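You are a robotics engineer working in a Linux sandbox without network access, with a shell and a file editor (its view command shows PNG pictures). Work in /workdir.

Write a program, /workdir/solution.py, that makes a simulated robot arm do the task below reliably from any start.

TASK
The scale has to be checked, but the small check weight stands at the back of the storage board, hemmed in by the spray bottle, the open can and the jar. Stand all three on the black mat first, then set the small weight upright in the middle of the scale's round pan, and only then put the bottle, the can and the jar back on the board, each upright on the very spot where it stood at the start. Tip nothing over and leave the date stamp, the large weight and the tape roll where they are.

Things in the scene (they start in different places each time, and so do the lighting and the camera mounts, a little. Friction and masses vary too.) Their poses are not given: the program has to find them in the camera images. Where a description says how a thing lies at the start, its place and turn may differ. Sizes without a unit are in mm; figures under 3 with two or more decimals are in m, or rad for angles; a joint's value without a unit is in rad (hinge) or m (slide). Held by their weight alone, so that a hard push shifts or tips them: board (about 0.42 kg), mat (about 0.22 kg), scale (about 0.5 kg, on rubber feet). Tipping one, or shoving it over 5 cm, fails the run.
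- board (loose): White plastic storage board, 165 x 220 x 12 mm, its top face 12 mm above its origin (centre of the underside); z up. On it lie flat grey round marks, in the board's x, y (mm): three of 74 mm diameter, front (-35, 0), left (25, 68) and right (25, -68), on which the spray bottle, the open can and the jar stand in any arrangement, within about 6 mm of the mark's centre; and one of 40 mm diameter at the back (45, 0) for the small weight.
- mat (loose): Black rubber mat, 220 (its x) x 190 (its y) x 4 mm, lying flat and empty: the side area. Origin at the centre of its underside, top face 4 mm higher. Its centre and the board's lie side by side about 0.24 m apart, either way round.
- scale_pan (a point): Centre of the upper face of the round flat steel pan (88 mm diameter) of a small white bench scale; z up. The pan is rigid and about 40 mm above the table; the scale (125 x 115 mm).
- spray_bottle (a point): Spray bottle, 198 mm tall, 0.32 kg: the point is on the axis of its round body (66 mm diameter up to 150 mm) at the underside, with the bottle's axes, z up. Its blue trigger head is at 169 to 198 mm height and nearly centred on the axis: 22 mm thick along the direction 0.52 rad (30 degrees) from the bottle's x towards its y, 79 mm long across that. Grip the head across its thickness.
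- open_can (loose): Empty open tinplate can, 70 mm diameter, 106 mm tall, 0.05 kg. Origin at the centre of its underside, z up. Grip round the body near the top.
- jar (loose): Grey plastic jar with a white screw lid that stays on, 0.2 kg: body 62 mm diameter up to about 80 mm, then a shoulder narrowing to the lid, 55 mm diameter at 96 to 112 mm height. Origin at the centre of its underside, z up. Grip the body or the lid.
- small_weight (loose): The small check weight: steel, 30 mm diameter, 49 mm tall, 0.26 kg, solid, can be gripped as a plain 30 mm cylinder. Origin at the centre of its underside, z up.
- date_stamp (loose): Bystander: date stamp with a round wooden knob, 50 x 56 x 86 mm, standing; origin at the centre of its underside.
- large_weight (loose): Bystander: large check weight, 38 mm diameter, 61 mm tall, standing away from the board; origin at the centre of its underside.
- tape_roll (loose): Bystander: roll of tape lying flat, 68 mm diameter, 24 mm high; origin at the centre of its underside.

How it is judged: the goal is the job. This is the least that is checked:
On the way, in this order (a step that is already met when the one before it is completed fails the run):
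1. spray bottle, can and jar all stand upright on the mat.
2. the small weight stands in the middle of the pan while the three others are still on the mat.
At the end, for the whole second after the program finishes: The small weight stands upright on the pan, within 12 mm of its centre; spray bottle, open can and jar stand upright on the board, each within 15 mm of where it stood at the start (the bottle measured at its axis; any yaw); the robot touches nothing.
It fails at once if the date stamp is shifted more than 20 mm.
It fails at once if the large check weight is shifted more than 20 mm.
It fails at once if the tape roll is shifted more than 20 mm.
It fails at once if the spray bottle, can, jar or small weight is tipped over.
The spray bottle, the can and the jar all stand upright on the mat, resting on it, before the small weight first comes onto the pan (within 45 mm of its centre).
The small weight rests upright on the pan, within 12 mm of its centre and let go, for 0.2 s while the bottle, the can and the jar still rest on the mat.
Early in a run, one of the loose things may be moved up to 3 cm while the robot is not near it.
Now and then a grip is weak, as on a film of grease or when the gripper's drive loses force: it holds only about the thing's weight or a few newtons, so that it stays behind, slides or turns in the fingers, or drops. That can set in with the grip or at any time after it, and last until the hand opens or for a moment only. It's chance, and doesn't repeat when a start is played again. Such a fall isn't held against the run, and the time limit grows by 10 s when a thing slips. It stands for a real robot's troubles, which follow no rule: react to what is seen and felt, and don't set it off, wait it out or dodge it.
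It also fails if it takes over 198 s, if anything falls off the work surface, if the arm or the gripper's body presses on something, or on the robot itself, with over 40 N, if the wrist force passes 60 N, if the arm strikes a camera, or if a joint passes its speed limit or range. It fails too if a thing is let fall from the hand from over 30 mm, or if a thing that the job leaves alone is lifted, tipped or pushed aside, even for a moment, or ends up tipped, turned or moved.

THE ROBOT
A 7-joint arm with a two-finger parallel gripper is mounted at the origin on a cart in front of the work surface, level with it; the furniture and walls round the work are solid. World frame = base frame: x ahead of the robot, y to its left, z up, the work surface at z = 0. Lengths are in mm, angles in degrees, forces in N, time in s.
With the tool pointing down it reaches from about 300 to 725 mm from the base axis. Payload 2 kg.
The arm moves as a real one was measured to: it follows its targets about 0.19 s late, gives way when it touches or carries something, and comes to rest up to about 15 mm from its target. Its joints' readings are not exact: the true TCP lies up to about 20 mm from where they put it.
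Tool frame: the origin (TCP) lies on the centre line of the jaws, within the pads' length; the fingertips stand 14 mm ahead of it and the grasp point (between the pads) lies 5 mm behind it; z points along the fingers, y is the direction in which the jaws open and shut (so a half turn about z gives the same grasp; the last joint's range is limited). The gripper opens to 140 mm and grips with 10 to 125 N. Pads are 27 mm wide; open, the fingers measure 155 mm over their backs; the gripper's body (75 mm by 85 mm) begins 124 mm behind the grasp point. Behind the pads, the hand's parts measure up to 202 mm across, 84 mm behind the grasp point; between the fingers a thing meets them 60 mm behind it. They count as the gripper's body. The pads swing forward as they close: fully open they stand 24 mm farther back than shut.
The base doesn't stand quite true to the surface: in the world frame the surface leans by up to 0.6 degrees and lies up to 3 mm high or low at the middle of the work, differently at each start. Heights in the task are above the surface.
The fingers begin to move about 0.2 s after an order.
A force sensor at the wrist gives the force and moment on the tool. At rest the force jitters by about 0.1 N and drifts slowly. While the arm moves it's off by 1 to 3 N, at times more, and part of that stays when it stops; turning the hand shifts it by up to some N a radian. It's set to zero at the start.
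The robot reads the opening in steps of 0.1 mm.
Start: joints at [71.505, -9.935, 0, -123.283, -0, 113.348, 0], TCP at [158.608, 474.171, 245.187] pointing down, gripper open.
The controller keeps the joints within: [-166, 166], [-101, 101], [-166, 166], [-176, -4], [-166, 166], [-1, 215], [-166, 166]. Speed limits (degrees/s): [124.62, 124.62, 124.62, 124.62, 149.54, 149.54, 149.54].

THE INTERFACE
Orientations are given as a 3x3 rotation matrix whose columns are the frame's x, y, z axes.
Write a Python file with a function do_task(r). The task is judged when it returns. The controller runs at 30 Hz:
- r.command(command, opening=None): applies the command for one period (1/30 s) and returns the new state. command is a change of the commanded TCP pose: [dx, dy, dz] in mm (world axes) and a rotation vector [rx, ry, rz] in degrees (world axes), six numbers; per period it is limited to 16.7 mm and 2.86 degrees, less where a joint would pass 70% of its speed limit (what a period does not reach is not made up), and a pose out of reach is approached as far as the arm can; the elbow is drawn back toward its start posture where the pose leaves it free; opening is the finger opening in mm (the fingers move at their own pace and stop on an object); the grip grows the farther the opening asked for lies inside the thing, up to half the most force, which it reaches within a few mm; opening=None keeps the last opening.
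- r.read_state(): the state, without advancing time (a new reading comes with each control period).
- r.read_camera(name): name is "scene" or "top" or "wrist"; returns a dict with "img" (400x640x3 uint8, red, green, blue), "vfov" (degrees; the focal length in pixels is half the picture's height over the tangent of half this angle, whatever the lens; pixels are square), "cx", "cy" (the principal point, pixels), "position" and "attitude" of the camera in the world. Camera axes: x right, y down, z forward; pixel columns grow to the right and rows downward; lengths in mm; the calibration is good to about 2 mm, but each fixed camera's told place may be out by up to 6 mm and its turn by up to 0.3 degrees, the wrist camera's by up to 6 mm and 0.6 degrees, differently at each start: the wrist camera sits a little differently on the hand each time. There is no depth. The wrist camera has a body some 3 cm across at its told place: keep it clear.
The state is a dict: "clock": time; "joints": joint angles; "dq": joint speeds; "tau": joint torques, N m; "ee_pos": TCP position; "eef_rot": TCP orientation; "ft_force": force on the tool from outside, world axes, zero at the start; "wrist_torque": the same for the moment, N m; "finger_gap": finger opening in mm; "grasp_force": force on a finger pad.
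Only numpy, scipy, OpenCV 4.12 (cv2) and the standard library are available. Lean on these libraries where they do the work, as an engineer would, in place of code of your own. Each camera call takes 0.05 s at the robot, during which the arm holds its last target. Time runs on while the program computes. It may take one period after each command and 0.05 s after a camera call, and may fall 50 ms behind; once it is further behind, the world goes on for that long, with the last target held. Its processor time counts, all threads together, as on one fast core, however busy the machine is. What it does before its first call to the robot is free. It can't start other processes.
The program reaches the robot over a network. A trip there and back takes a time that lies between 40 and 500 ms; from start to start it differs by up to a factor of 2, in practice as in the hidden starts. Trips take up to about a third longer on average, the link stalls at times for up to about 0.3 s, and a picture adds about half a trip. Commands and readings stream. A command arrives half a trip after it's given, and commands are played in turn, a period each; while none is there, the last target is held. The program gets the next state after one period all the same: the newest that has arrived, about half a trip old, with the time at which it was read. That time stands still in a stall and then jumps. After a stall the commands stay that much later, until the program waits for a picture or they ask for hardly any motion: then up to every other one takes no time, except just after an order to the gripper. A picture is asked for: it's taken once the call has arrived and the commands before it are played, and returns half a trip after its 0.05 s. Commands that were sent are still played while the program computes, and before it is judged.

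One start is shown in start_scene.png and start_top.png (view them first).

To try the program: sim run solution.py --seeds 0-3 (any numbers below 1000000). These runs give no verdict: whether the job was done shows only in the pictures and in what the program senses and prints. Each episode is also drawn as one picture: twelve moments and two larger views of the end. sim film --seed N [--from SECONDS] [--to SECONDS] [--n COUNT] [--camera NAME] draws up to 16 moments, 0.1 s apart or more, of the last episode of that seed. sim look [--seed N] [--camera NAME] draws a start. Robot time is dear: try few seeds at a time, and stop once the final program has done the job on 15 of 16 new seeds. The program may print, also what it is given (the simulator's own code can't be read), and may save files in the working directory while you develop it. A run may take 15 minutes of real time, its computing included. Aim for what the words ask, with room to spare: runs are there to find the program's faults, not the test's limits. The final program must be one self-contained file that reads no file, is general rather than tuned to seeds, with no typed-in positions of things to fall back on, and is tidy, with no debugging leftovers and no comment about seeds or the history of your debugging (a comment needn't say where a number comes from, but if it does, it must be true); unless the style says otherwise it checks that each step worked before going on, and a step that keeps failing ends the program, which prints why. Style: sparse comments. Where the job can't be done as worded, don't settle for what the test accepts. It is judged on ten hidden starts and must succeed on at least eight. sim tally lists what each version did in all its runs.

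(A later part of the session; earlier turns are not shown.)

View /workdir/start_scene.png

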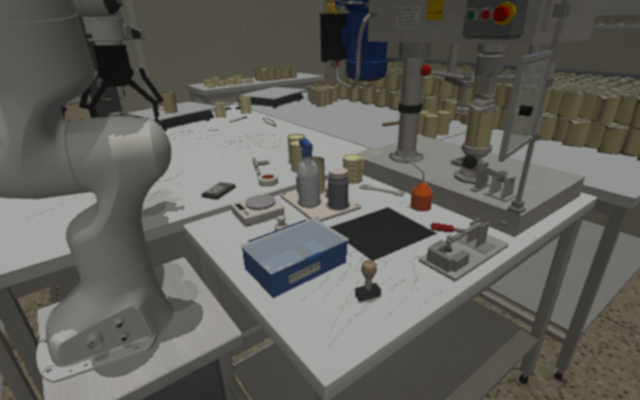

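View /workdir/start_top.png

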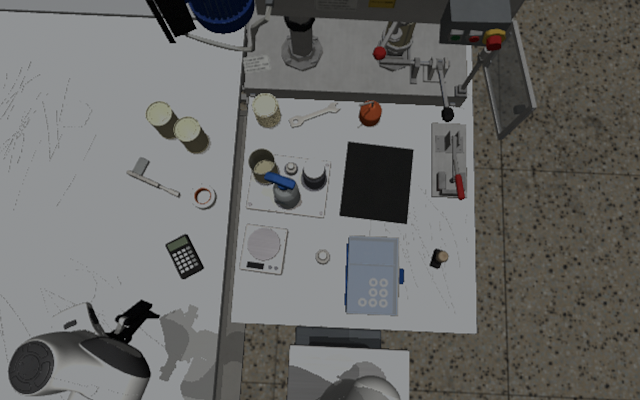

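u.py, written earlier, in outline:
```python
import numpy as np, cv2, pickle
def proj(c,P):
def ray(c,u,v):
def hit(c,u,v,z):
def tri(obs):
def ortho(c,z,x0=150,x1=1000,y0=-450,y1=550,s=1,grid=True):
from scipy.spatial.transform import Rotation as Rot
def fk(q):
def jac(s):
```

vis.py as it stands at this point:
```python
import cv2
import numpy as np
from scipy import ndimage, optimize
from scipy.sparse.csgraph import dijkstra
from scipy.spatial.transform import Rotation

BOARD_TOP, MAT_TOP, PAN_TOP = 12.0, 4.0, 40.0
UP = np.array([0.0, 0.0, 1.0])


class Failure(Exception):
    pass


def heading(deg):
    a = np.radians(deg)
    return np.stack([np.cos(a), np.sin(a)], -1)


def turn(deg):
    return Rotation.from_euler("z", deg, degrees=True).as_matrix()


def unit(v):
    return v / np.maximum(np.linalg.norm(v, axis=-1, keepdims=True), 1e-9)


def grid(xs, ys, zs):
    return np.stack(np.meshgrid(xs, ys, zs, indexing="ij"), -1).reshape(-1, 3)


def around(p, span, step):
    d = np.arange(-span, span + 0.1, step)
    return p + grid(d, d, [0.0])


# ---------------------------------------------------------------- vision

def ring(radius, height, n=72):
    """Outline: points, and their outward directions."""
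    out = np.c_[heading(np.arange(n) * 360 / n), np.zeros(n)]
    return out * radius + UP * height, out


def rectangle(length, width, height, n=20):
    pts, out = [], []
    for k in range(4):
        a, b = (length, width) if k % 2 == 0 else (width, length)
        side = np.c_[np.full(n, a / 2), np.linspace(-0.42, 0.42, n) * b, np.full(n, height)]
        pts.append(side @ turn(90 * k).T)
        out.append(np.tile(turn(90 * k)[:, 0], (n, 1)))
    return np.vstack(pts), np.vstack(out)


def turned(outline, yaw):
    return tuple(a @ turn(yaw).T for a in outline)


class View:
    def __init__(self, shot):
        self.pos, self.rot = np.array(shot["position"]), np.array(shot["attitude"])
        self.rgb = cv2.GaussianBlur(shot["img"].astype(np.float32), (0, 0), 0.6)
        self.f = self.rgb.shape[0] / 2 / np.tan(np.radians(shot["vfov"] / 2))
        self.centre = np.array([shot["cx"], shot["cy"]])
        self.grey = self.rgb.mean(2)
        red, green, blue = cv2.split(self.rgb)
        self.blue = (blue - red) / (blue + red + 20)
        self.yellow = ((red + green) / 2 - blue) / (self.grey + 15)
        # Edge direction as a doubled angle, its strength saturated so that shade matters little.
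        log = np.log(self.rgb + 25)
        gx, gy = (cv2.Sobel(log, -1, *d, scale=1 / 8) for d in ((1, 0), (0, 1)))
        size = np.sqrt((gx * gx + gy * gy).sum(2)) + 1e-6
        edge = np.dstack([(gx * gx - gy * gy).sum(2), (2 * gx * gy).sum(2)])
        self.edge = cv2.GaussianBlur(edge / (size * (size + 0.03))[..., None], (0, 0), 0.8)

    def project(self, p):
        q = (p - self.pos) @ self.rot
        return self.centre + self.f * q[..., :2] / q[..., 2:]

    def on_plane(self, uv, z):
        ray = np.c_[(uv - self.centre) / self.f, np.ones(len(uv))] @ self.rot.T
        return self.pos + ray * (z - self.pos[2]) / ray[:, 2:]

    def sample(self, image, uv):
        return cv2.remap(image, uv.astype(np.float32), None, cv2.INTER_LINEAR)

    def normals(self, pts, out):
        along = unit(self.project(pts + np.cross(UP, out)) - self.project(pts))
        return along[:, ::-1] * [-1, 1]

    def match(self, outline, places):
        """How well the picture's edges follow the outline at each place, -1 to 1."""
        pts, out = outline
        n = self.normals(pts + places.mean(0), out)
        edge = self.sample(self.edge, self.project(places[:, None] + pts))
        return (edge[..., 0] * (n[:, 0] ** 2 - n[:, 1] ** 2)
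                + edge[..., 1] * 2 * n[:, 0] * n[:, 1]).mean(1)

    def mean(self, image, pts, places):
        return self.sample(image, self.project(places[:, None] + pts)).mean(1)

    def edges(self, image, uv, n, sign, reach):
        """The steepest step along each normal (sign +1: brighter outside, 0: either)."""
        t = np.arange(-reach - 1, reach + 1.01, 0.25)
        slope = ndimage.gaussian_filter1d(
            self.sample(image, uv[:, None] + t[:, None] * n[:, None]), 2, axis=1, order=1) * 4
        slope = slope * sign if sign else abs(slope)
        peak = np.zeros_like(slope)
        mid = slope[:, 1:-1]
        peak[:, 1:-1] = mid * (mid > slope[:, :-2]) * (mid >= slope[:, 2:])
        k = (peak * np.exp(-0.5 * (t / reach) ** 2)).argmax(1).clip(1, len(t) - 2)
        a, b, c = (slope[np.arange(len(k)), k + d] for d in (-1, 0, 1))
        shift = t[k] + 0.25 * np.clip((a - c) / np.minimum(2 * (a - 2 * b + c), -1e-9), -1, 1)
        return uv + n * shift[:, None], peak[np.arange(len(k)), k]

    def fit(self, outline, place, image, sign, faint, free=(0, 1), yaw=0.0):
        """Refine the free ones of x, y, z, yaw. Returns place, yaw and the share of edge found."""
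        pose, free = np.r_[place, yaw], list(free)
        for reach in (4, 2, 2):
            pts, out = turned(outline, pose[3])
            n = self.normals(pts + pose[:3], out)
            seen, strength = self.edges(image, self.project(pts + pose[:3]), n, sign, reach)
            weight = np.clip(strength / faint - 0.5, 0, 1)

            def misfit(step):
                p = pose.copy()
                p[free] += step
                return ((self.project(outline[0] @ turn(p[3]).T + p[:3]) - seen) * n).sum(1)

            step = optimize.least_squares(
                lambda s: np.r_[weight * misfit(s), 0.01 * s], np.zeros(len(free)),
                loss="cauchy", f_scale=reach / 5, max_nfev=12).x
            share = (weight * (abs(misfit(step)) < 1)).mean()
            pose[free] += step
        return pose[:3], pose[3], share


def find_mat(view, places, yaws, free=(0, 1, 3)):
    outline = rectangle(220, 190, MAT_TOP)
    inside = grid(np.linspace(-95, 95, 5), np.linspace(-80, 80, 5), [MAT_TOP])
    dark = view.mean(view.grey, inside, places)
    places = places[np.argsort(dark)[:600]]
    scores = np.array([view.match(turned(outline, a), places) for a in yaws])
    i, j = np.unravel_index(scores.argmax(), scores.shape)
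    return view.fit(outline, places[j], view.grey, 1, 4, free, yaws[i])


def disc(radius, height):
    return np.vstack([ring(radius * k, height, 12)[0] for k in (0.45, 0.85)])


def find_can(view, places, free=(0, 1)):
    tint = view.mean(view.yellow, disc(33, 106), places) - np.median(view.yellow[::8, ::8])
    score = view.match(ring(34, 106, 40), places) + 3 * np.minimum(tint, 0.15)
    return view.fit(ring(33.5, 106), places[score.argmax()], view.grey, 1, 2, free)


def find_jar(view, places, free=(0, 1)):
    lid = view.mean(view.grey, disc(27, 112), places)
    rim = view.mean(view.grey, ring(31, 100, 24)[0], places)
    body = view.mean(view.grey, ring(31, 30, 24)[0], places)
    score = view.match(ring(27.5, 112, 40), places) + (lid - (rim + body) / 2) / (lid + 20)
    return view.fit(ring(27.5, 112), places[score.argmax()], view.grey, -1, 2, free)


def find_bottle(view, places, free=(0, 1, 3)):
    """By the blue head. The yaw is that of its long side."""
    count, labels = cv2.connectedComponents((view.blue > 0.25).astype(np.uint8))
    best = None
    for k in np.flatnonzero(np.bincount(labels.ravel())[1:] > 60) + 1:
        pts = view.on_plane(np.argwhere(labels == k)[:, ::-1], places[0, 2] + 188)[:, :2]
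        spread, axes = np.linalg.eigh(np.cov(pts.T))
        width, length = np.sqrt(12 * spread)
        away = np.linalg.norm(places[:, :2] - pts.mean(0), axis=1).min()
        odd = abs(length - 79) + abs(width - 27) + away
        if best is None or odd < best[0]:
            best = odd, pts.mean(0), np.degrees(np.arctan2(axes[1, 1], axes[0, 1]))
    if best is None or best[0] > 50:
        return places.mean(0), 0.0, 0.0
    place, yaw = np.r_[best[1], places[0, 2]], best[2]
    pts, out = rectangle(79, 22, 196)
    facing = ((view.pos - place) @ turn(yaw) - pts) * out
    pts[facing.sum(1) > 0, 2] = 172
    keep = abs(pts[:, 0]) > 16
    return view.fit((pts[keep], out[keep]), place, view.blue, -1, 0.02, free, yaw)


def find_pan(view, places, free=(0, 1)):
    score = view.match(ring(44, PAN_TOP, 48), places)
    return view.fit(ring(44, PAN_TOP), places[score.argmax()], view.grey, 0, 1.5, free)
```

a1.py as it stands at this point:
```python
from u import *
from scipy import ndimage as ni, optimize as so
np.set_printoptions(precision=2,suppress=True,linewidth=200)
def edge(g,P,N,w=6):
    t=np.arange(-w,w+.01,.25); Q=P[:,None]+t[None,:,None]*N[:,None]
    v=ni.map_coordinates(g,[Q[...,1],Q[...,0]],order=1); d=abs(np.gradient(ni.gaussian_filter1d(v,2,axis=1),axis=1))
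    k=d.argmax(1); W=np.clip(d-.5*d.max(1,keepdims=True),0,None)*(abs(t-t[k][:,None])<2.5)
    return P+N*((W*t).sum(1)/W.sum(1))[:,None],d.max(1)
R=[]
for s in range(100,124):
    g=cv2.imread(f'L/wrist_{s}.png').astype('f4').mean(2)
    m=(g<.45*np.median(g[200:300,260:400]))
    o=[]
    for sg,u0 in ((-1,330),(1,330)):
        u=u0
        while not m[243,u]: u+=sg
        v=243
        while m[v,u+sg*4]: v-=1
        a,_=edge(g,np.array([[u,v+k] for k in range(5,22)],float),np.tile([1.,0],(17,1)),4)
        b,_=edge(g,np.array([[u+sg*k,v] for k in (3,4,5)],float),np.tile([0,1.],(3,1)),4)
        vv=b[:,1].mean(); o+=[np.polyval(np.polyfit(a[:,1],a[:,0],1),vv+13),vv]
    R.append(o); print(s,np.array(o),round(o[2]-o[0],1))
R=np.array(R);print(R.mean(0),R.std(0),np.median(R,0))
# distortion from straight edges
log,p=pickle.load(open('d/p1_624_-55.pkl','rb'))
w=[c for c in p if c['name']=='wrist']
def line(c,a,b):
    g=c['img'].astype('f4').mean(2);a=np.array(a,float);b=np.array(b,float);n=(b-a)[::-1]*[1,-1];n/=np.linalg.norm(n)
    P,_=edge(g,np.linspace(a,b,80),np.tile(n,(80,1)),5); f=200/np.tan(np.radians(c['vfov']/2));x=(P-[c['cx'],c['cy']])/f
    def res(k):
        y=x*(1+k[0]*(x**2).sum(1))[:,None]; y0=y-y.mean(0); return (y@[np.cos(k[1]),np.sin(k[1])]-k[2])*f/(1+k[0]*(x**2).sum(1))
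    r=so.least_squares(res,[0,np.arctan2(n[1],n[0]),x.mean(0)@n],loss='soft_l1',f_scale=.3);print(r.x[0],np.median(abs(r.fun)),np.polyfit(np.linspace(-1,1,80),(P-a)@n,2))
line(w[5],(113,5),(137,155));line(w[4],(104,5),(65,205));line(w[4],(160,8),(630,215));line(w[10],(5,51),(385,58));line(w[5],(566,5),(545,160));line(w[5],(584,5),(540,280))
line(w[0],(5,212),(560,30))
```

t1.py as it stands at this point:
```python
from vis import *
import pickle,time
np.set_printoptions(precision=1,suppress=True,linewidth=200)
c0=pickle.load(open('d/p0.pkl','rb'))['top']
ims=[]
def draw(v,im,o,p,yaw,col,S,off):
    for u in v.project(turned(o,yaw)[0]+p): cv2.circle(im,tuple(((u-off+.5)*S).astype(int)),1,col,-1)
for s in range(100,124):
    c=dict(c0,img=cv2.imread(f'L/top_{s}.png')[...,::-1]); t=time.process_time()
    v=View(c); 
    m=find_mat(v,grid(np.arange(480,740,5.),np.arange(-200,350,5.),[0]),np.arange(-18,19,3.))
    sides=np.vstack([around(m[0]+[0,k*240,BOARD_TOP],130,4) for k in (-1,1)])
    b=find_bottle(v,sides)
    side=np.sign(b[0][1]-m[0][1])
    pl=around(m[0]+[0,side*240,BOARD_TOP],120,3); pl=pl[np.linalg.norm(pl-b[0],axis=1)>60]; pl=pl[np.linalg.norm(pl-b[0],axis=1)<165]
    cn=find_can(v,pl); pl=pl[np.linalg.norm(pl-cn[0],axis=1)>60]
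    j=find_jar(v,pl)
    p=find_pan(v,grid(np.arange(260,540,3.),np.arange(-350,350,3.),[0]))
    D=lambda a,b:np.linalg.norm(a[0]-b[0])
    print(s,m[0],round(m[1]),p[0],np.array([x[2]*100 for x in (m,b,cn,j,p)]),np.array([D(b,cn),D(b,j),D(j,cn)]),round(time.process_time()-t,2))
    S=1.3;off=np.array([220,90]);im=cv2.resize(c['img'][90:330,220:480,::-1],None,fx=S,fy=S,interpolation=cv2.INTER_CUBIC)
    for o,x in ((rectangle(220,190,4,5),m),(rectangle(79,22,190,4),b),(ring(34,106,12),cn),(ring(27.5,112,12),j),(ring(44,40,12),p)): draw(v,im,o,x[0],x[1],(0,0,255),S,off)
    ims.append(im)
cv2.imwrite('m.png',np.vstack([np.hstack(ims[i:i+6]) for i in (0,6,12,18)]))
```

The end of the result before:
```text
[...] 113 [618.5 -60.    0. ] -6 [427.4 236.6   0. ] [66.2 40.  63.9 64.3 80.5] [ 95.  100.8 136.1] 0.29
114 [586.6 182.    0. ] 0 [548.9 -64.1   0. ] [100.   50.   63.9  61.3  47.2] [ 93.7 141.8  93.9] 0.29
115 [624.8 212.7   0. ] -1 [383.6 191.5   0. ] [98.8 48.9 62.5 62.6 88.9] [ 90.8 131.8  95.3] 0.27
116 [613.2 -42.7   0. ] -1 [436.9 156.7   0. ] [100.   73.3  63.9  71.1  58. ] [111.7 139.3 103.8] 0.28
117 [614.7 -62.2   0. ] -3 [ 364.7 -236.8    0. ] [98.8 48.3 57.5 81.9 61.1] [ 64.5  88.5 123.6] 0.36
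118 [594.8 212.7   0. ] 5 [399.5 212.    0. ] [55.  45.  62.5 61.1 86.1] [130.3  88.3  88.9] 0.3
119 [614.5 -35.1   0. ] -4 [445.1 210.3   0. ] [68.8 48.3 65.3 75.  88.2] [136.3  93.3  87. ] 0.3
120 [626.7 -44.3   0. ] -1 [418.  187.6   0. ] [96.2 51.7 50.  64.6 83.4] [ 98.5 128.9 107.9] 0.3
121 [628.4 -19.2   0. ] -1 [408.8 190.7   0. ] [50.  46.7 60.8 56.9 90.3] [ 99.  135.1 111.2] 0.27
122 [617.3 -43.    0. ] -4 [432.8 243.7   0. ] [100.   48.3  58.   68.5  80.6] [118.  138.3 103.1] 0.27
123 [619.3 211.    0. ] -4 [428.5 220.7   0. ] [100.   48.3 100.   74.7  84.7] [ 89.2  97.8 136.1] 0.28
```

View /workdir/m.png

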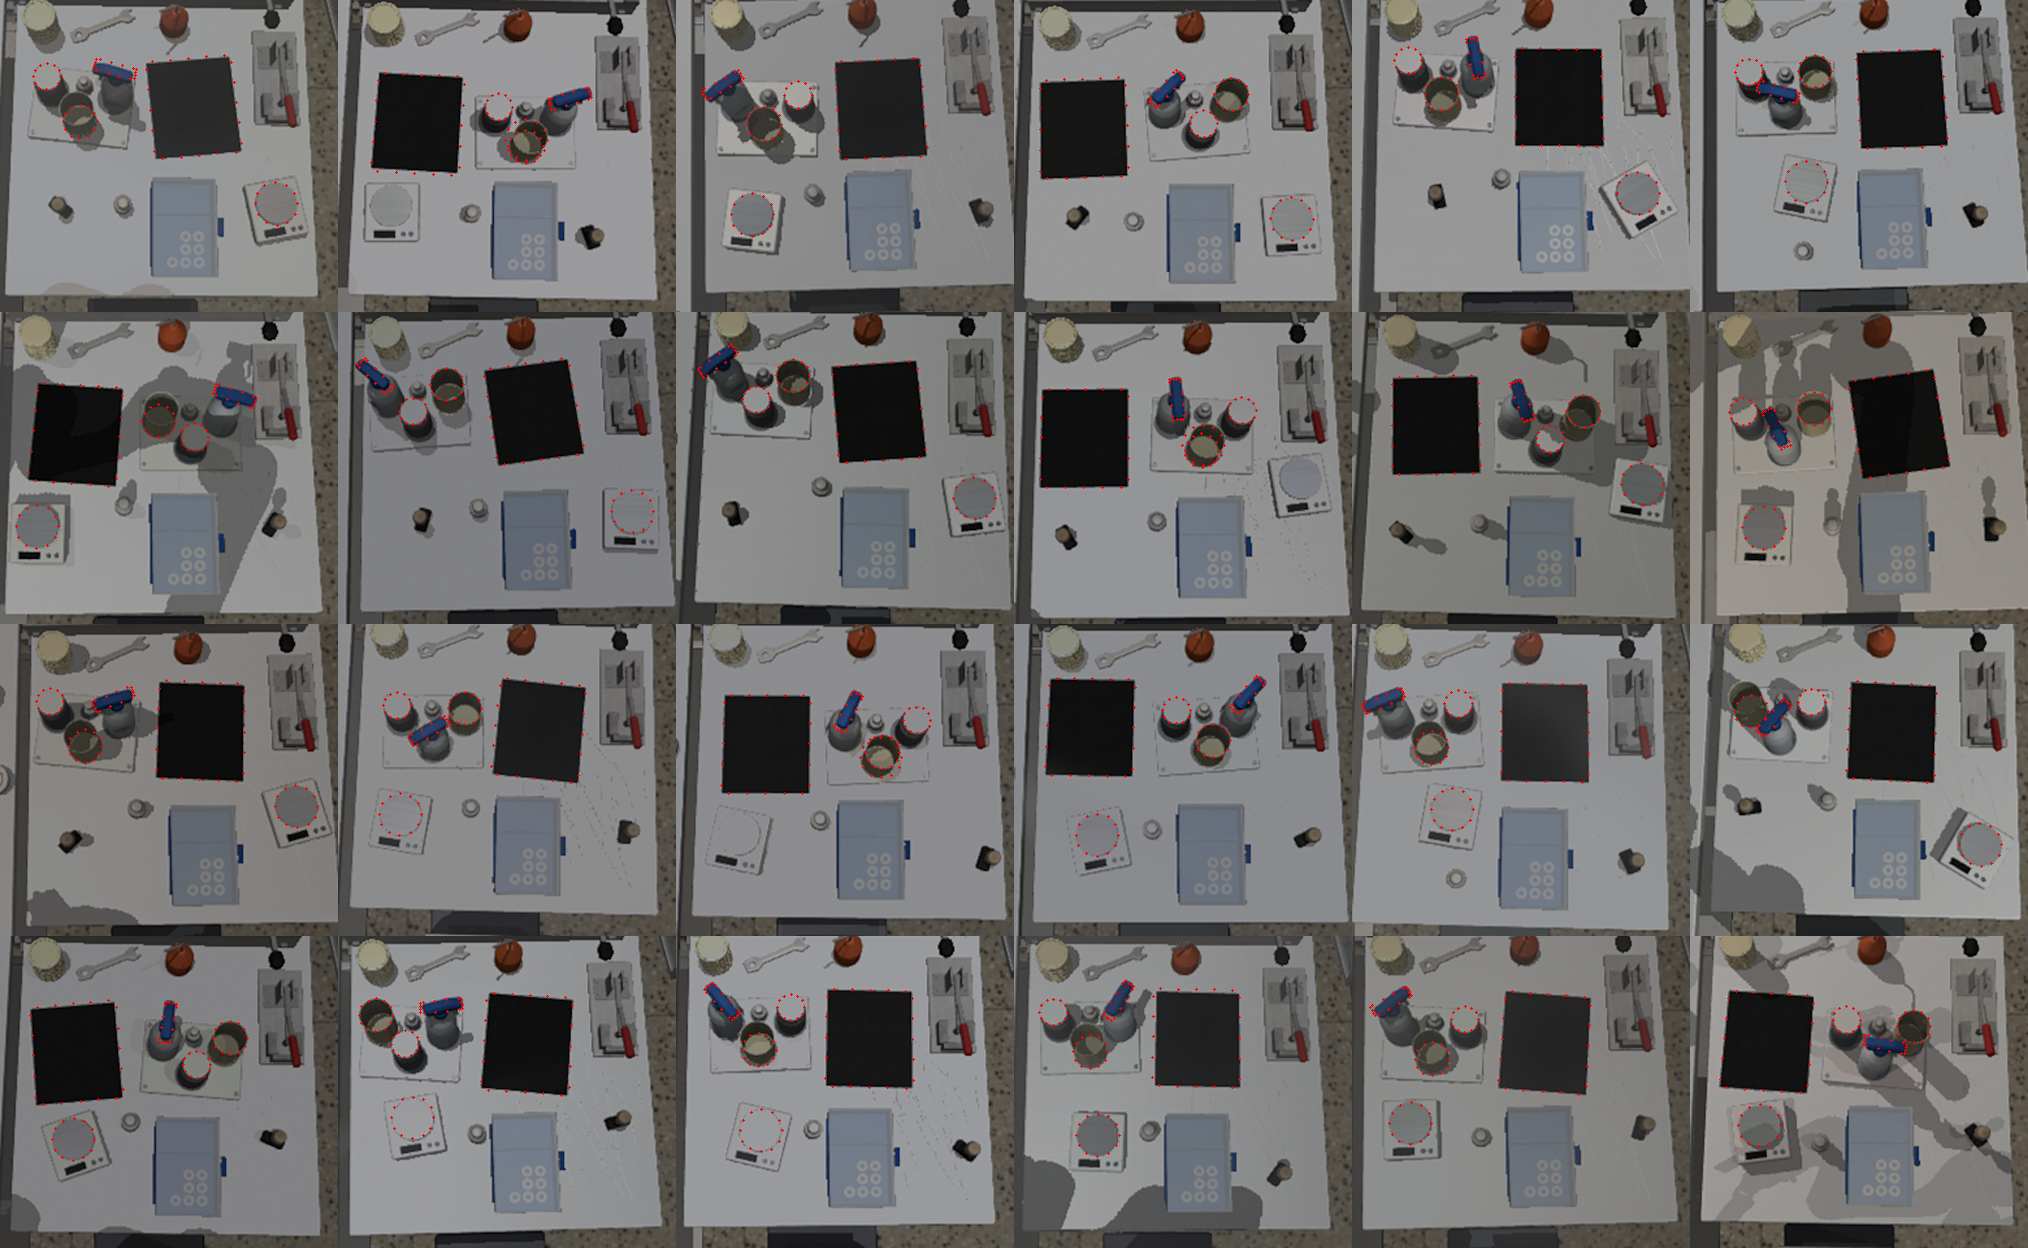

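```bash
cd /workdir; python3 -c "
from u import *
log,p=pickle.load(open('d/p1_624_-55.pkl','rb'))
w=[c for c in p if c['name']=='wrist']
log,p2=pickle.load(open('d/p1_597_211.pkl','rb'))
w2=[c for c in p2 if c['name']=='wrist']
def z(c,u,v,h): return cv2.resize(c['img'][v-h:v+h,u-h:u+h,::-1],(480,480),interpolation=cv2.INTER_CUBIC)
sc=[c for c in p if c['name']=='scene'];sc2=[c for c in p2 if c['name']=='scene']
a=[z(w[5],400,40,24),z(w[2],320,218,24),z(w2[2],308,202,24),z(w2[3],285,180,24)]
b=[z(sc[0],352,145,30),z(w[3],255,155,55),z(w2[3],315,258,55),z(w2[4],368,188,55)]
cv2.imwrite('m.png',cv2.convertScaleAbs(np.vstack([np.hstack(a),np.hstack(b)]),alpha=1.3))
"
```

View /workdir/m.png

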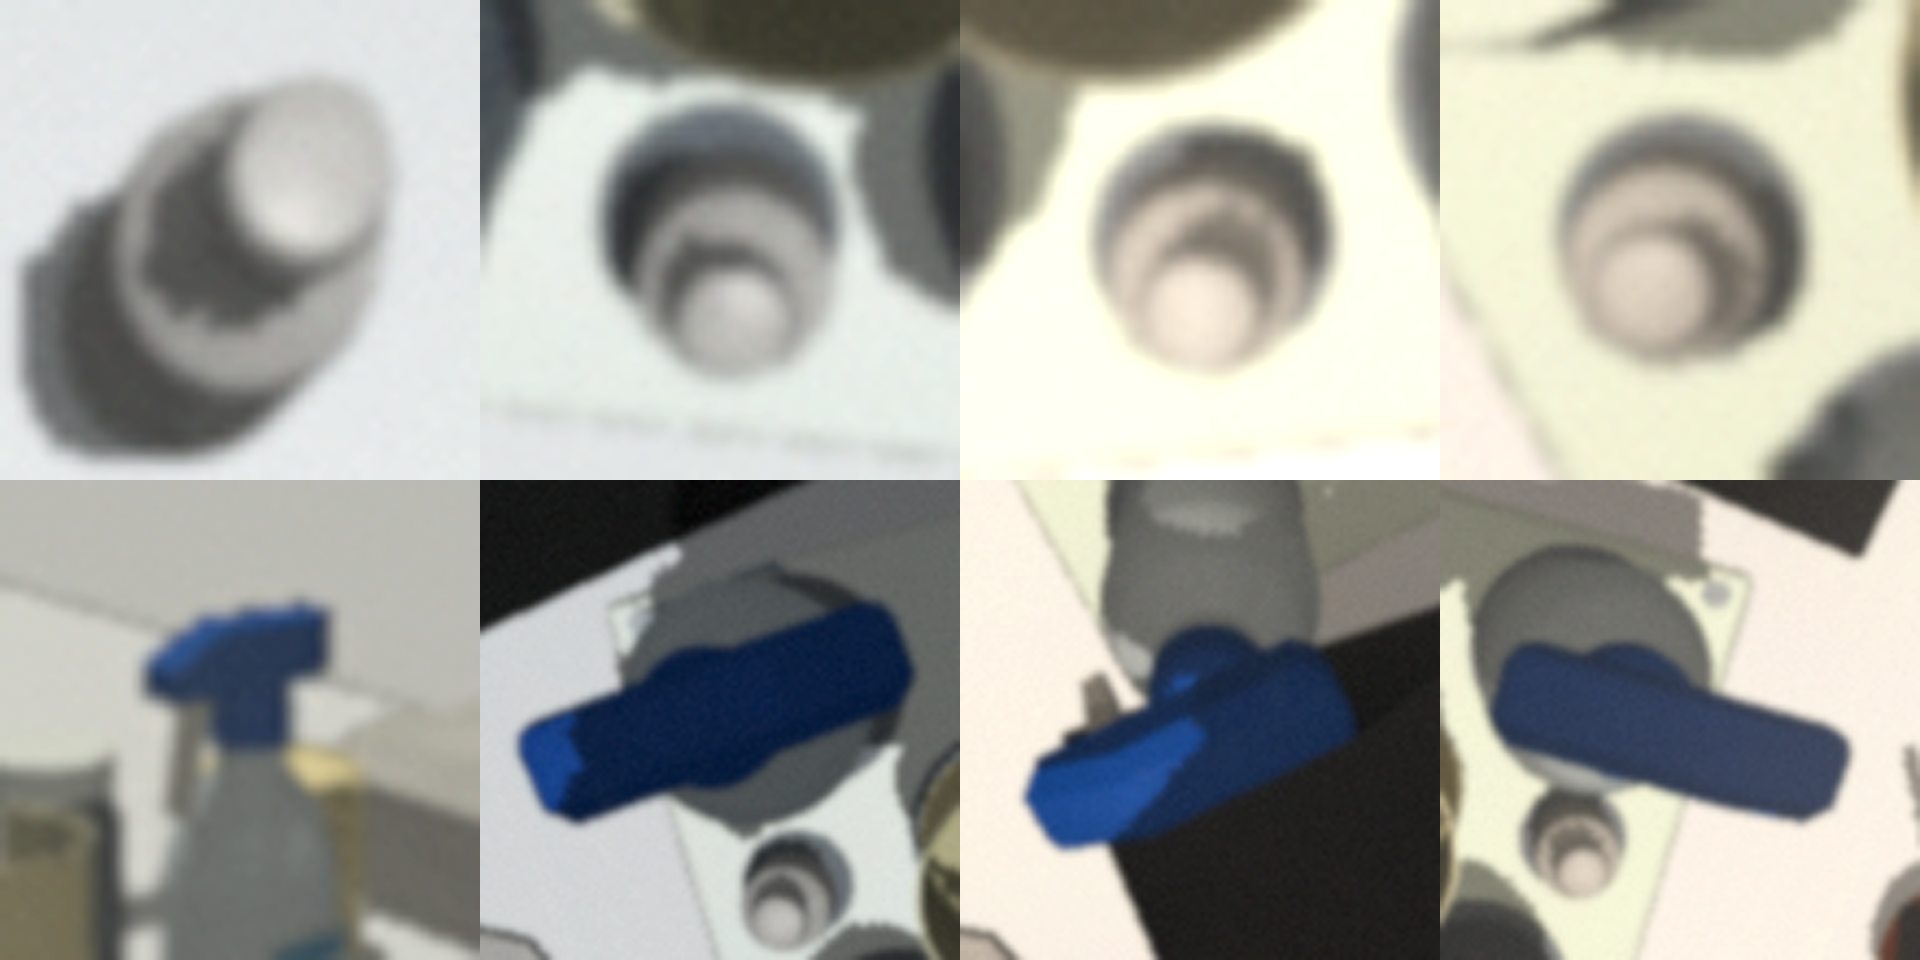

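```bash
cd /workdir; python3 - <<'E'
s=open('vis.py').read()
s=s[:s.index('def find_mat')]
s+='''def disc(radius, height):
    return np.vstack([ring(radius * k, height, 12)[0] for k in (0.45, 0.85)])


def foot(view, places, radius, n=40):
    """The part of a cylinder's bottom edge that the camera can see."""
    pts, out = ring(radius, 0, n)
    facing = out @ unit((view.pos - places.mean(0)) * [1, 1, 0]) >= 0
    return pts[facing], out[facing]


def join(*outlines):
    return tuple(np.vstack(parts) for parts in zip(*outlines))


def find_fingers(view, tcp, yaw):
    """Where the picture shows the TCP, from the tips of the fully open fingers."""
    pts, out = [], []
    for side in (-1, 1):
        pts += [(x, 70 * side, 0) for x in np.linspace(-10, 10, 9)]
        pts += [(-13.5, y * side, 0) for y in np.linspace(72.3, 74.3, 5)]
        out += [(0, -side, 0)] * 9 + [(-1, 0, 0)] * 5
    outline = np.array(pts) - UP * tip_lead(140), np.array(out, float)
    pts, out = turned(outline, yaw)
    places = around(tcp, 10, 1)
    step = view.mean(view.grey, pts + 3 * out, places) - view.mean(view.grey, pts - 2.5 * out, places)
    return view.fit(outline, places[step.argmax()], view.light, 1, 3, XYZ + YAW, yaw)


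def find_mat(view, places, yaws, free=XY):
    outline = rectangle(220, 190, MAT_TOP)
    inside = grid(np.linspace(-95, 95, 5), np.linspace(-80, 80, 5), [MAT_TOP])
    places = places[np.argsort(view.mean(view.grey, inside, places))[:600]]
    scores = np.array([view.match(turned(outline, a), places) for a in yaws])
    i, j = np.unravel_index(scores.argmax(), scores.shape)
    return view.fit(outline, places[j], view.light, 1, 3, free + YAW, yaws[i])


def find_pan(view, places, free=XY):
    dark = np.minimum(view.mean(view.grey, disc(40, PAN_TOP), places) / np.median(view.grey), 0.6)
    score = view.match(ring(44, PAN_TOP, 48), places) + dark
    return view.fit(ring(44, PAN_TOP), places[score.argmax()], view.grey, 0, 1.5, free)


def find_can(view, places, free=XY):
    tint = view.mean(view.yellow, disc(33, 106), places) - np.median(view.yellow[::8, ::8])
    score = view.match(join(ring(34, 106, 40), foot(view, places, 35)), places)
    score += 3 * np.minimum(tint, 0.12)
    return view.fit(ring(33.5, 106), places[score.argmax()], view.grey, 1, 2, free)


def find_jar(view, places, free=XY):
    lid = view.mean(view.grey, disc(27, 112), places)
    body = view.mean(view.grey, foot(view, places, 30)[0] + 70 * UP, places)
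    score = view.match(join(ring(27.5, 112, 40), foot(view, places, 31, 20)), places)
    score += 0.7 * (lid - body) / (lid + 20)
    return view.fit(ring(27.5, 112), places[score.argmax()], view.light, -1, 2, free)


def find_weight(view, places, free=XY):
    top = join(ring(14.6, 34, 36), ring(8.5, 47, 24))
    score = view.match(join(top, foot(view, places, 15, 24)), places)
    return view.fit(top, places[score.argmax()], view.grey, 0, 2, free)


def find_bottle(view, places, free=XY):
    """By the blue head. The yaw is that of its long side."""
    labels = cv2.connectedComponents((view.blue > 0.2).astype(np.uint8))[1]
    level, blobs = places[:, 2].mean(), []
    for k in np.flatnonzero(np.bincount(labels.ravel())[1:] > 60) + 1:
        pts = view.on_plane(np.argwhere(labels == k)[:, ::-1], level + 186)[:, :2]
        spread, axes = np.linalg.eigh(np.cov(pts.T))
        width, length = np.sqrt(12 * abs(spread))
        away = np.linalg.norm(places[:, :2] - pts.mean(0), axis=1).min()
        blobs.append((abs(length - 79) + abs(width - 27) + away, *pts.mean(0), bearing(axes[:, 1])))
    if not blobs or min(blobs)[0] > 45:
        return Found(places.mean(0), 0.0, 0.0)
    _, x, y, yaw = min(blobs)
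    place = np.array([x, y, level])
    pts, out = rectangle(79, 22, 191)
    facing = (((view.pos - place) @ turn(yaw) - pts) * out).sum(1) > 0
    pts[facing, 2] = 179
    off_collar = abs(pts[:, 0]) > 16
    return view.fit((pts[off_collar], out[off_collar]), place, view.blue, -1, 0.02, free + YAW, yaw)


# ---------------------------------------------------------------- arm

def tip_lead(gap):
    """How far the fingertips stand ahead of the TCP; the pads swing on 100 mm links."""
    return 100 * np.sqrt(1 - (gap / 200 - 0.049) ** 2) - 85.9


class Arm:
    """Keeps the tool pointing down; a pose is x, y, z and yaw."""
    FRICTION = 4.0   # mm by which the arm stops short of its target
    STIFFNESS = 0.45  # N/mm

    def __init__(self, robot):
        self.robot = robot
        self.state = robot.read_state()
        self.target = np.r_[self.pos, bearing(self.rot[:, 0])]
        self.trips = []
        self.mount = np.zeros(3), np.eye(3)
        self.mount_share = 0.0
        self.least_gap = None

    @property
    def pos(self):
        return np.array(self.state["ee_pos"])

    @property
    def rot(self):
        return np.array(self.state["eef_rot"])

    def step(self, pose=None, opening=None):
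        pose = self.target if pose is None else np.array(pose)
        d = pose - self.target
        self.state = self.robot.command([d[0], d[1], d[2], 0, 0, d[3]], opening)
        self.target = pose
        if self.least_gap is not None and self.state["finger_gap"] < self.least_gap:
            self.least_gap = None
            raise Slip

    def hold(self, seconds, opening=None):
        for _ in range(round(seconds * RATE)):
            self.step(opening=opening)

    def move(self, poses, speed=300.0, ramp=0.5, opening=None):
        """Run through the poses, with the corners and both ends rounded off."""
        poses = np.vstack([self.target, poses])
        legs = np.diff(poses, axis=0)
        times = np.maximum(np.linalg.norm(legs[:, :3], axis=1) / speed, abs(legs[:, 3]) / 70)
        times = np.r_[0, np.cumsum(times + 1e-6)] * RATE
        window = np.hanning(round(ramp * RATE) + 2)[1:-1]
        ticks = np.arange(2 - len(window), times[-1] + len(window))
        path = [np.convolve(np.interp(ticks, times, c), window / window.sum(), "valid") for c in poses.T]
        for pose in np.transpose(path):
            self.step(pose, opening)

    def settle(self):
        """Wait until the readings show the arm at rest after the last command."""
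        self.hold(np.median(self.trips) + 0.3)
        for _ in range(RATE):
            if abs(np.array(self.state["dq"])[[1, 3, 5]]).max() < 1.5:
                break
            self.step()

    def lift_force(self):
        forces = []
        for _ in range(4):
            self.step()
            forces.append(self.state["ft_force"][2])
        return np.mean(forces)

    def trim(self, point, goal, tolerance, height_tolerance):
        """Bring a point of the tool to the goal against the joints' friction."""
        for tries_left in (3, 2, 1, 0):
            self.settle()
            error = goal - (self.pos + self.rot @ point)
            error[:2] *= np.linalg.norm(error[:2]) > tolerance
            error[2] *= abs(error[2]) > height_tolerance
            print('  trim', (goal - (self.pos + self.rot @ point)).round(1), (self.target[:3]-self.pos).round(1), round(self.state['clock'],1))  #DBG
            if not error.any() or not tries_left:
                return np.linalg.norm(error)
            way = unit(error * [1, 1, 0])
            slack = max(self.FRICTION - (self.target[:3] - self.pos) @ way, 0)
            self.move(self.target + np.r_[error + slack * way, 0], 60, 0.25)

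    def fingers(self, opening):
        """Give the order, and wait until the fingers have stopped."""
        self.hold(np.median(self.trips) + 0.3, opening)
        readings = {}
        for _ in range(2 * RATE):
            self.step()
            readings[self.state["clock"]] = self.state["finger_gap"]
            recent = list(readings.values())[-5:]
            arrived = abs(recent[-1] - opening) < 2 or self.state["grasp_force"] > 5
            if len(recent) == 5 and np.ptp(recent) < 0.5 and arrived:
                break
        return self.state["finger_gap"]

    def look(self, camera="wrist", calibrate=False):
        before = self.state["clock"]
        shot = self.robot.read_camera(camera)
        self.state = self.robot.read_state()
        self.trips.append(np.clip((self.state["clock"] - before) / 1.5, 0.05, 0.7))
        view = View(shot)
        if calibrate:
            self.calibrate(view)
        if camera == "wrist":
            shift, twist = self.mount
            view.pos, view.rot = view.pos + view.rot @ shift, view.rot @ twist
        return view

    def calibrate(self, view):
        """Correct the wrist camera's told mount, so that it sees the fingers where they are."""
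        yaw = bearing(self.rot[:, 0])
        seen = find_fingers(view, self.pos, yaw)
        print('fingers', (seen.place-self.pos).round(1), round(seen.yaw-yaw,2), round(seen.share,2))  #DBG
        if seen.share > self.mount_share:
            twist = turn(yaw - seen.yaw)
            shift = self.pos + twist @ (view.pos - seen.place) - view.pos
            self.mount, self.mount_share = (view.rot.T @ shift, view.rot.T @ twist @ view.rot), seen.share


# ---------------------------------------------------------------- planning

def distance(a, b):
    return np.linalg.norm((a - b)[..., :2], axis=-1)


def to_segment(p, a, b):
    t = ((p - a) * (b - a)).sum(-1) / np.maximum(((b - a) ** 2).sum(-1), 1e-9)
    return np.linalg.norm(a + t.clip(0, 1)[..., None] * (b - a) - p, axis=-1)


def route(start, goal, discs, least_x):
    """The shortest way in the plane round the discs (centre, radius); None if there is none."""
    ends = np.array([start[:2], goal[:2]])
    discs = [(c[:2], min(r, distance(ends, c[:2]).min() - 0.5)) for c, r in discs]
    nodes = np.vstack([ends] + [c + (r + 6) * heading(np.arange(0, 360, 20)) for c, r in discs])
    usable = (np.linalg.norm(nodes, axis=1) < REACH) & (nodes[:, 0] > least_x)
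    usable[:2] = True
    nodes = nodes[usable]
    length = distance(nodes[:, None], nodes) + 1
    for c, r in discs:
        length[to_segment(c, nodes[:, None], nodes) < r] = 0
    total, before = dijkstra(length, indices=1, return_predecessors=True)
    if not np.isfinite(total[0]):
        return None
    order = [0]
    while order[-1] != 1:
        order.append(before[order[-1]])
    return nodes[order]


def hand_clearance(xy, yaw, tip_z, opening, others):
    """Least room between the hand and the others, the hand's plan taken as a rounded bar."""
    room = np.full(np.shape(yaw), np.inf)
    for other in others:
        depth = other.place[2] + other.height - tip_z
        if depth > -10:
            half_thick = np.interp(depth, [10, 60, 125, 135], [14, 22, 22, 45])
            half_span = np.interp(depth, [0, 40, 100], [opening / 2 + 8, opening / 2 + 25, 101])
            bar = heading(yaw + 90) * (half_span - half_thick / 2)
            gap = to_segment(other.place[:2], xy - bar, xy + bar) - half_thick - other.girth
            room = np.minimum(room, gap)
    return room


def progress(path):
    run = np.r_[0, np.cumsum(distance(path[1:], path[:-1]) + 1e-6)]
    return run / run[-1]


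def choose_yaws(path, tip_z, opening, others):
    """The hand's yaw at both ends of the path that leaves it most room, turning little."""
    t = np.linspace(0, 1, 15)
    xy = np.transpose([np.interp(t, progress(path), c) for c in path.T])
    first, last = grid(*[np.arange(-90, 91, 7.5)] * 2, [0])[:, :2].T
    room = hand_clearance(xy, first[:, None] + t * (last - first)[:, None], tip_z, opening, others)
    cost = ((35 - room).clip(0) ** 2).max(1) + ((35 - room[:, [0, -1]]).clip(0) ** 2).sum(1)
    k = (cost + 0.3 * (abs(first) + abs(last)) + 0.5 * abs(first - last)).argmin()
    print('  yaws', first[k], last[k], room[k].min().round())  #DBG
    return first[k], last[k]


# ---------------------------------------------------------------- the job

@dataclass(eq=False)
class Thing:
    name: str
    find: object
    radius: float
    girth: float    # radius of what the hand can meet
    height: float
    width: float    # between the pads
    overlap: float  # from the thing's top down to the fingertips
    opening: float
    load: float
    place: np.ndarray = None
    yaw: float = 0.0

    @property
    def grip_height(self):
        return self.height - self.overlap + tip_lead(self.width)


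class Job:
    def __init__(self, robot):
        self.arm = Arm(robot)
        self.bottle = Thing("spray bottle", find_bottle, 33, 43, 198, 22, 24, 64, 3.1)
        self.can = Thing("can", find_can, 35, 35, 106, 70, 20, 100, 0.5)
        self.jar = Thing("jar", find_jar, 31, 31, 112, 55, 19, 88, 2.0)
        self.weight = Thing("small weight", find_weight, 15, 15, 49, 30, 30, 64, 2.5)
        self.three = [self.bottle, self.can, self.jar]

    def others(self, thing):
        return [t for t in self.three + [self.weight] if t is not thing]

    def find_three(self, view, places):
        found = {}
        for thing in self.three:
            seen = thing.find(view, places)
            print('  ', thing.name, seen.place.round(1), round(seen.yaw), round(seen.share,2))  #DBG
            if seen.share < SURE:
                raise Failure(f"the {thing.name} is not to be seen on the board")
            found[thing] = seen
            gap = distance(places, seen.place)
            places = places[(gap > 60) & (gap < 180)]
        return found

    def survey(self):
        arm = self.arm
        top = arm.look("top")
        arm.look(calibrate=True)
        mat = find_mat(top, grid(np.arange(400, 750, 5), np.arange(-350, 400, 5), [0]), np.arange(-24, 25, 3))
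        sides = np.vstack([around(mat.place + [0, 240 * k, BOARD_TOP], 130, 4) for k in (-1, 1)])
        at_start = self.find_three(top, sides)
        self.at_start = {thing: seen.place for thing, seen in at_start.items()}
        board = np.mean(list(self.at_start.values()), 0)
        places = grid(np.arange(250, 560, 3), np.arange(-380, 380, 3), [0])
        pan = find_pan(top, places[(distance(places, board) > 130) & (distance(places, mat.place) > 140)])
        if min(mat.share, pan.share) < SURE:
            raise Failure("the mat or the scale is not to be seen")

        middle = (board + mat.place) / 2
        arm.move([middle[0] + 20, middle[1], TRAVEL + 20, 0], 350, 0.7)
        arm.hold(0.5)
        view = arm.look(calibrate=True)
        if arm.mount_share < 0.7:
            raise Failure("the wrist camera does not show the fingertips")
        self.mat = find_mat(view, around(mat.place, 60, 5), mat.yaw + np.arange(-12, 13, 3), XYZ)
        print('mat', mat.place.round(1), self.mat.place.round(1), round(self.mat.yaw,1), round(self.mat.share,2), 'pan', pan.place.round(1), pan.share.round(2))  #DBG
        if self.mat.share < SURE:
            raise Failure("the wrist camera does not show the mat")
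        self.table = self.mat.place[2]
        level = UP * self.table
        for thing, seen in self.find_three(view, around(board + level, 130, 3)).items():
            thing.place, thing.yaw = seen.place, (seen.yaw + 90) % 180 - 90
        self.pan = pan.place + np.median([t.place - self.at_start[t] for t in self.three], 0)

        front, *back = sorted(self.three, key=lambda t: t.place[0])
        near, far = sorted(back, key=lambda t: distance(t.place, self.mat.place))
        self.order = [near, front, far]
        self.side = np.sign(self.mat.place[1] - front.place[1])
        self.board_yaw = bearing((near.place - far.place) * self.side) - 90
        self.board = np.mean([t.place for t in self.three], 0) - turn(self.board_yaw) @ [5, 0, 0]
        self.weight.place = self.board + turn(self.board_yaw) @ [45, 0, 0]

    def mat_spot(self, thing):
        """The first to come goes farthest, so that nothing is carried over another thing."""
        x, y = [(52, 45), (-58, 45), (0, -48)][self.order.index(thing)]
        spot = self.mat.place + turn(self.mat.yaw) @ [x, y * self.side, MAT_TOP]
        spot[:2] *= min(1, REACH / np.linalg.norm(spot[:2]))
        return spot

    def level_at(self, p):
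        for centre, yaw, half, top in ((self.board, self.board_yaw, (90, 118), BOARD_TOP),
                                       (self.mat.place, self.mat.yaw, (118, 103), MAT_TOP)):
            if (abs((p - centre) @ turn(yaw))[:2] < half).all():
                return self.table + top
        return self.table + PAN_TOP * (distance(p, self.pan) < 45)

    def hover(self, xy, z, yaw, opening):
        """Take the empty hand there, over the top of everything."""
        arm, high = self.arm, self.table + TRAVEL
        goal = [*xy[:2], z, yaw]
        if distance(arm.target[:2], xy[:2]) < 15 and abs(arm.target[3] - yaw) < 10:
            arm.move(goal, opening=opening)
        else:
            x, y, _, a = arm.target
            arm.move([[x, y, high, a], [*xy[:2], high, yaw], goal], opening=opening)
        arm.hold(0.4)

    def locate(self, thing, view, span):
        seen = thing.find(view, around(thing.place, span, 2))
        z = thing.find(view, around(seen.place, 2, 2), XYZ)  #DBG
        print('  see', thing.name, seen.place.round(1), 'moved', (seen.place-thing.place).round(1), round(seen.yaw), round(seen.share,2), 'zfit', (z.place-seen.place).round(1), round(z.share,2), round(self.arm.state['clock'],1))  #DBG
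        if seen.share >= SURE:
            thing.place = seen.place
            thing.yaw += (seen.yaw - thing.yaw + 90) % 180 - 90
        return seen.share >= SURE

    def inspect(self, thing, yaw, span=40):
        """Measure the thing from close above it."""
        for rise in (50, 80, 120):
            self.hover(thing.place, thing.place[2] + thing.height + rise, yaw, thing.opening)
            view = self.arm.look()
            if self.locate(thing, view, span):
                return view
        raise Failure(f"the {thing.name} is not standing where it was expected")

    def plan(self, thing, goal):
        """The way for the thing's underside as poses, low so that a slip does no harm."""
        others = self.others(thing)
        if thing is self.weight and distance(thing.place, goal) > 50:
            z = self.table + OVER_CLUTTER
            path = route(thing.place, goal, [(t.place, t.girth + 70) for t in others], 300)
        else:
            z = max(thing.place[2], goal[2]) + thing.overlap + 8
            path = route(thing.place, goal, [(t.place, t.radius + thing.radius + 18) for t in others],
                         min(self.board[0], self.mat.place[0]) - 70)
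        if path is None:
            z, path = self.table + TRAVEL - 20, np.array([thing.place[:2], goal[:2]])
        if thing is self.bottle:
            first = last = thing.yaw
        else:
            first, last = choose_yaws(path, thing.place[2] + thing.height - thing.overlap, thing.opening, others)
        return np.c_[path, np.full(len(path), z), first + (last - first) * progress(path)]

    def grip(self, thing, yaw):
        """Returns where the middle of the thing's underside is in the tool frame."""
        arm = self.arm
        goal = thing.place + UP * thing.grip_height
        arm.move([[*goal[:2], arm.target[2] - 10, yaw], [*goal[:2], goal[2] - 2, yaw]], 110, 0.6)
        if arm.trim(np.zeros(3), goal, 3.0, 3.0) > 8:
            raise Slip
        gap = arm.fingers(thing.width - 12)
        print('  grip', gap, arm.state['grasp_force'], arm.state['ft_force'].round(1))  #DBG
        if not thing.width - 5 < gap < thing.width + 12:
            raise Slip
        arm.least_gap = thing.width - 6
        return (thing.place - arm.pos) @ arm.rot * [1, 0, 1]

    def carry(self, thing, held, path, goal):
        arm = self.arm
        sag = thing.load / arm.STIFFNESS

        def pose(p, yaw):
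            return np.r_[p - turn(yaw) @ (held * [1, -1, -1]) + UP * sag, yaw]

        poses = np.array([pose(p[:3], p[3]) for p in path])
        poses[:, 2] += 2
        arm.move([*arm.target[:2], poses[0, 2], arm.target[3]], 120, 0.4)
        arm.settle()
        print('  lifted', (arm.pos + arm.rot @ held - path[0,:3]).round(1), arm.state['ft_force'].round(1))  #DBG
        yaw = path[-1, 3]
        if thing is self.weight:
            arm.move(np.vstack([poses[1:], pose(goal + 35 * UP, yaw)]), CARRY_SPEED, 0.6)
            arm.hold(0.4)
            goal = self.sight_pan(arm.look())
            arm.move(pose(goal + 8 * UP, yaw), 60, 0.4)
        else:
            arm.move(np.vstack([poses[1:], poses[-1] - [0, 0, 10, 0]]), CARRY_SPEED, 0.6)
            arm.move(pose(goal + 8 * UP, yaw), 80, 0.3)
        return goal

    def sight_pan(self, view):
        seen = find_pan(view, around(self.pan, 46, 2))
        print('  pan', seen.place.round(1), (seen.place-self.pan).round(1), round(seen.share,2))  #DBG
        if seen.share < SURE:
            raise Failure("the scale's pan is not to be seen")
        self.pan = seen.place
        return self.pan + UP * PAN_TOP

    def set_down(self, thing, held, goal, tolerance):
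        """Lower the thing until the wrist feels that it stands."""
        arm = self.arm
        arm.trim(held, goal + 10 * UP, tolerance, 12)
        hanging = arm.lift_force()
        drop = (arm.pos + arm.rot @ held - goal)[2] + thing.load / arm.STIFFNESS + 11
        for _ in range(4):
            arm.move(arm.target - [0, 0, drop, 0], 45, 0.3)
            arm.settle()
            f = arm.lift_force() - hanging  #DBG
            print('  down', thing.name, (arm.pos + arm.rot @ held - goal).round(1), round(f,1), round(arm.state['clock'],1))  #DBG
            if arm.lift_force() - hanging > thing.load + 1:
                break
            drop = 6
        thing.place = np.r_[(arm.pos + arm.rot @ held)[:2], goal[2]]

    def transfer(self, thing, spot, tolerance):
        """Take the thing to spot() and check by eye that it stands there."""
        arm = self.arm
        for _ in range(6):
            yaw = self.plan(thing, spot())[0, 3]
            view = self.inspect(thing, yaw)
            self.first_seen.setdefault(thing, thing.place)
            self.track_mat(view)
            goal = spot()
            path = self.plan(thing, goal)
            if thing is not self.bottle and abs(path[0, 3] - yaw) > 20:
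                continue
            held = None
            try:
                held = self.grip(thing, path[0, 3])
                goal = self.carry(thing, held, path, goal)
                self.set_down(thing, held, goal, tolerance / 3)
            except Slip:
                print(f"the {thing.name} is not in the hand, at {arm.state['clock']:.0f} s")
                if held is not None:
                    thing.place = arm.pos + arm.rot @ held
                    thing.place[2] = self.level_at(thing.place)
                self.recover(thing)
            else:
                arm.least_gap = None
                arm.fingers(thing.opening)
                view = self.inspect(thing, arm.target[3], 30)
                if thing is self.weight:
                    self.sight_pan(view)
            print('  result', thing.name, (thing.place - spot()).round(1))  #DBG
            if distance(thing.place, spot()) < tolerance:
                return
        raise Failure(f"the {thing.name} could not be brought to its place")

    def recover(self, thing):
        arm = self.arm
        arm.move([*arm.target[:2], self.table + TRAVEL, arm.target[3]], 200)
        self.inspect(thing, arm.target[3], 70)
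        thing.place[2] = self.level_at(thing.place)

    def track_mat(self, view):
        seen = find_mat(view, around(self.mat.place, 36, 4), self.mat.yaw + np.arange(-9, 10, 3))
        print('  mat', (seen.place-self.mat.place).round(1), round(seen.yaw-self.mat.yaw,1), round(seen.share,2))  #DBG
        if seen.share > 0.45:
            self.mat = seen

    def start_spot(self, thing):
        """Where the thing was first seen up close, unless it had been moved since the start."""
        shift = np.median([self.first_seen[t] - self.at_start[t] for t in self.three], 0)
        spot = self.at_start[thing] + shift
        return spot if distance(spot, self.first_seen[thing]) > 9 else self.first_seen[thing]

    def run(self):
        self.first_seen = {}
        self.survey()
        for thing in self.order:
            self.transfer(thing, lambda: self.mat_spot(thing), 16)
        print('shifts', [(self.first_seen[t] - self.at_start[t]).round(1) for t in self.three])  #DBG
        self.transfer(self.weight, lambda: self.pan + UP * PAN_TOP, 6)
        for thing in reversed(self.order):
            self.transfer(thing, lambda: self.start_spot(thing), 8)


def do_task(r):
    job = Job(r)
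    try:
        job.run()
        print("done")
    except Failure as why:
        print("stopped:", why)
'''
s=s.replace('import cv2\n','from collections import namedtuple\nfrom dataclasses import dataclass\n\nimport cv2\n',1)
s=s.replace('''UP = np.array([0.0, 0.0, 1.0])
''','''RATE = 30
REACH = 695.0
TRAVEL = 255.0        # TCP height at which the fingers clear the bottle
OVER_CLUTTER = 100.0  # height of the small weight's underside on its way to the scale
CARRY_SPEED = 150.0
SURE = 0.3            # least share of an outline that must be found
XY, XYZ, YAW = (0, 1), (0, 1, 2), (3,)
UP = np.array([0.0, 0.0, 1.0])

Found = namedtuple("Found", "place yaw share")
''')
s=s.replace('''class Failure(Exception):
    pass
''','''class Failure(Exception):
    pass


class Slip(Exception):
    pass


def bearing(v):
    return np.degrees(np.arctan2(v[1], v[0]))
''')
s=s.replace("        red, green, blue =","        self.light = 128 * (self.grey / 128) ** 2.2\n        red, green, blue =")
s=s.replace("free=(0, 1), yaw=0.0","free=XY, yaw=0.0").replace("return pose[:3], pose[3], share","return Found(pose[:3], pose[3], share)").replace(" Returns place, yaw and the share of edge found.","")
open('dev.py','w').write(s)
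E
cat > rec.txt <<'E'

_do=do_task
def do_task(r):
    import pickle,traceback,os
    class P:
        def __init__(s): s.log=[];s.pics=[];s.c=np.zeros(6)
        def command(s,c,o=None):
            st=r.command(c,o); s.c=s.c+c; s.log.append((s.c,o,st)); return st
        def read_state(s): return r.read_state()
        def read_camera(s,n):
            c=r.read_camera(n); s.pics.append(dict(c,name=n,state=r.read_state())); return c
    p=P()
    try: _do(p)
    except Exception: print(traceback.format_exc())
    tag='%d'%(abs(p.pics[0]['position'][0]*1000)%100000)
    print('TAG',tag)
    pickle.dump((p.log,p.pics),open(f'd/r_{tag}.pkl','wb'))
E
cat > t2.py <<'E'
from dev import *
import pickle,time
np.set_printoptions(precision=1,suppress=True,linewidth=200)
o=pickle.load(open('d/p0.pkl','rb'));R=[]
for s in range(100,124):
    v=View(dict(o['wrist'],img=cv2.imread(f'L/wrist_{s}.png')[...,::-1])); f=find_fingers(v,o['s']['ee_pos'],71.5)
    R.append([*((f.place-o['s']['ee_pos'])@turn(71.5)),f.yaw-71.5,f.share])
R=np.array(R);print(R.T,R.mean(0),R.std(0))
for s in range(100,124):
    top=View(dict(o['top'],img=cv2.imread(f'L/top_{s}.png')[...,::-1])); t=time.process_time()
    mat = find_mat(top, grid(np.arange(400, 750, 5), np.arange(-350, 400, 5), [0]), np.arange(-24, 25, 3))
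    places = np.vstack([around(mat.place + [0, 240 * k, BOARD_TOP], 130, 4) for k in (-1, 1)]);F=[]
    for fn in (find_bottle,find_can,find_jar):
        f=fn(top,places);F.append(f);g=distance(places,f.place);places=places[(g>60)&(g<180)]
    board=np.mean([f.place for f in F],0)
    places = grid(np.arange(250, 560, 3), np.arange(-380, 380, 3), [0])
    pan = find_pan(top, places[(distance(places, board) > 130) & (distance(places, mat.place) > 140)])
    print(s,pan.place,np.array([x.share*100 for x in [mat,*F,pan]]),np.array([distance(F[i].place,F[i-1].place) for i in range(3)]),round(time.process_time()-t,2))
E
python3 t2.py
```

```text
[[ 4.3  3.3 -1.9  3.3  3.2 -0.7  0.   0.2  4.4 -1.2  3.6  2.  -0.4 -4.7  2.1 -2.5 -4.9 -2.   0.1  6.9 -0.8 -3.2  2.   1.1]
 [-0.8  0.3 -0.8  2.4 -1.6  4.8 -0.2  0.7 -1.1  5.5 -0.4  0.7  3.   0.9 -0.4 -1.  -3.6  0.2 -2.3  1.2 -3.5  3.3  0.3 -1.1]
 [ 1.5  2.8 -4.2  0.6  2.3  1.8  2.9 -1.6 -2.4  1.7  3.6  1.4  2.2  1.4 -2.5 -5.5 -0.2 -4.5 -1.   3.6 -0.9  3.1 -2.8  3. ]
 [-0.5  0.3  0.  -0.3 -0.   0.6 -0.1  0.5 -0.3 -0.5  0.1  0.5  0.3 -0.3  0.1 -0.1 -0.5 -0.2 -0.4 -0.4 -0.2  0.1 -0.3  0.2]
 [ 1.   1.   1.   1.   1.   1.   1.   1.   1.   1.   1.   1.   1.   1.   1.   1.   1.   1.   1.   1.   1.   1.   1.   1. ]] [ 0.6  0.3  0.3 -0.1  1. ] [3.  2.2 2.7 0.3 0. ]
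Traceback (most recent call last):
  File "/workdir/t2.py", line 11, in <module>
    mat = find_mat(top, grid(np.arange(400, 750, 5), np.arange(-350, 400, 5), [0]), np.arange(-24, 25, 3))
  File "/workdir/dev.py", line 194, in find_mat
    return view.fit(outline, places[j], view.light, 1, 3, free + YAW, yaws[i])
           ~~~~~~~~^^^^^^^^^^^^^^^^^^^^^^^^^^^^^^^^^^^^^^^^^^^^^^^^^^^^^^^^^^^
  File "/workdir/dev.py", line 151, in fit
    step = optimize.least_squares(
           ~~~~~~~~~~~~~~~~~~~~~~^
  File "/workdir/dev.py", line 152, in <lambda>
    lambda s: np.r_[weight * misfit(s), 0.01 * s], np.zeros(len(free)),
                             ~~~~~~^^^
  File "/workdir/dev.py", line 148, in misfit
    p[free] += step
numpy._core._exceptions._UFuncOutputCastingError: Cannot cast ufunc 'add' output from dtype('float64') to dtype('int64') with casting rule 'same_kind'
```

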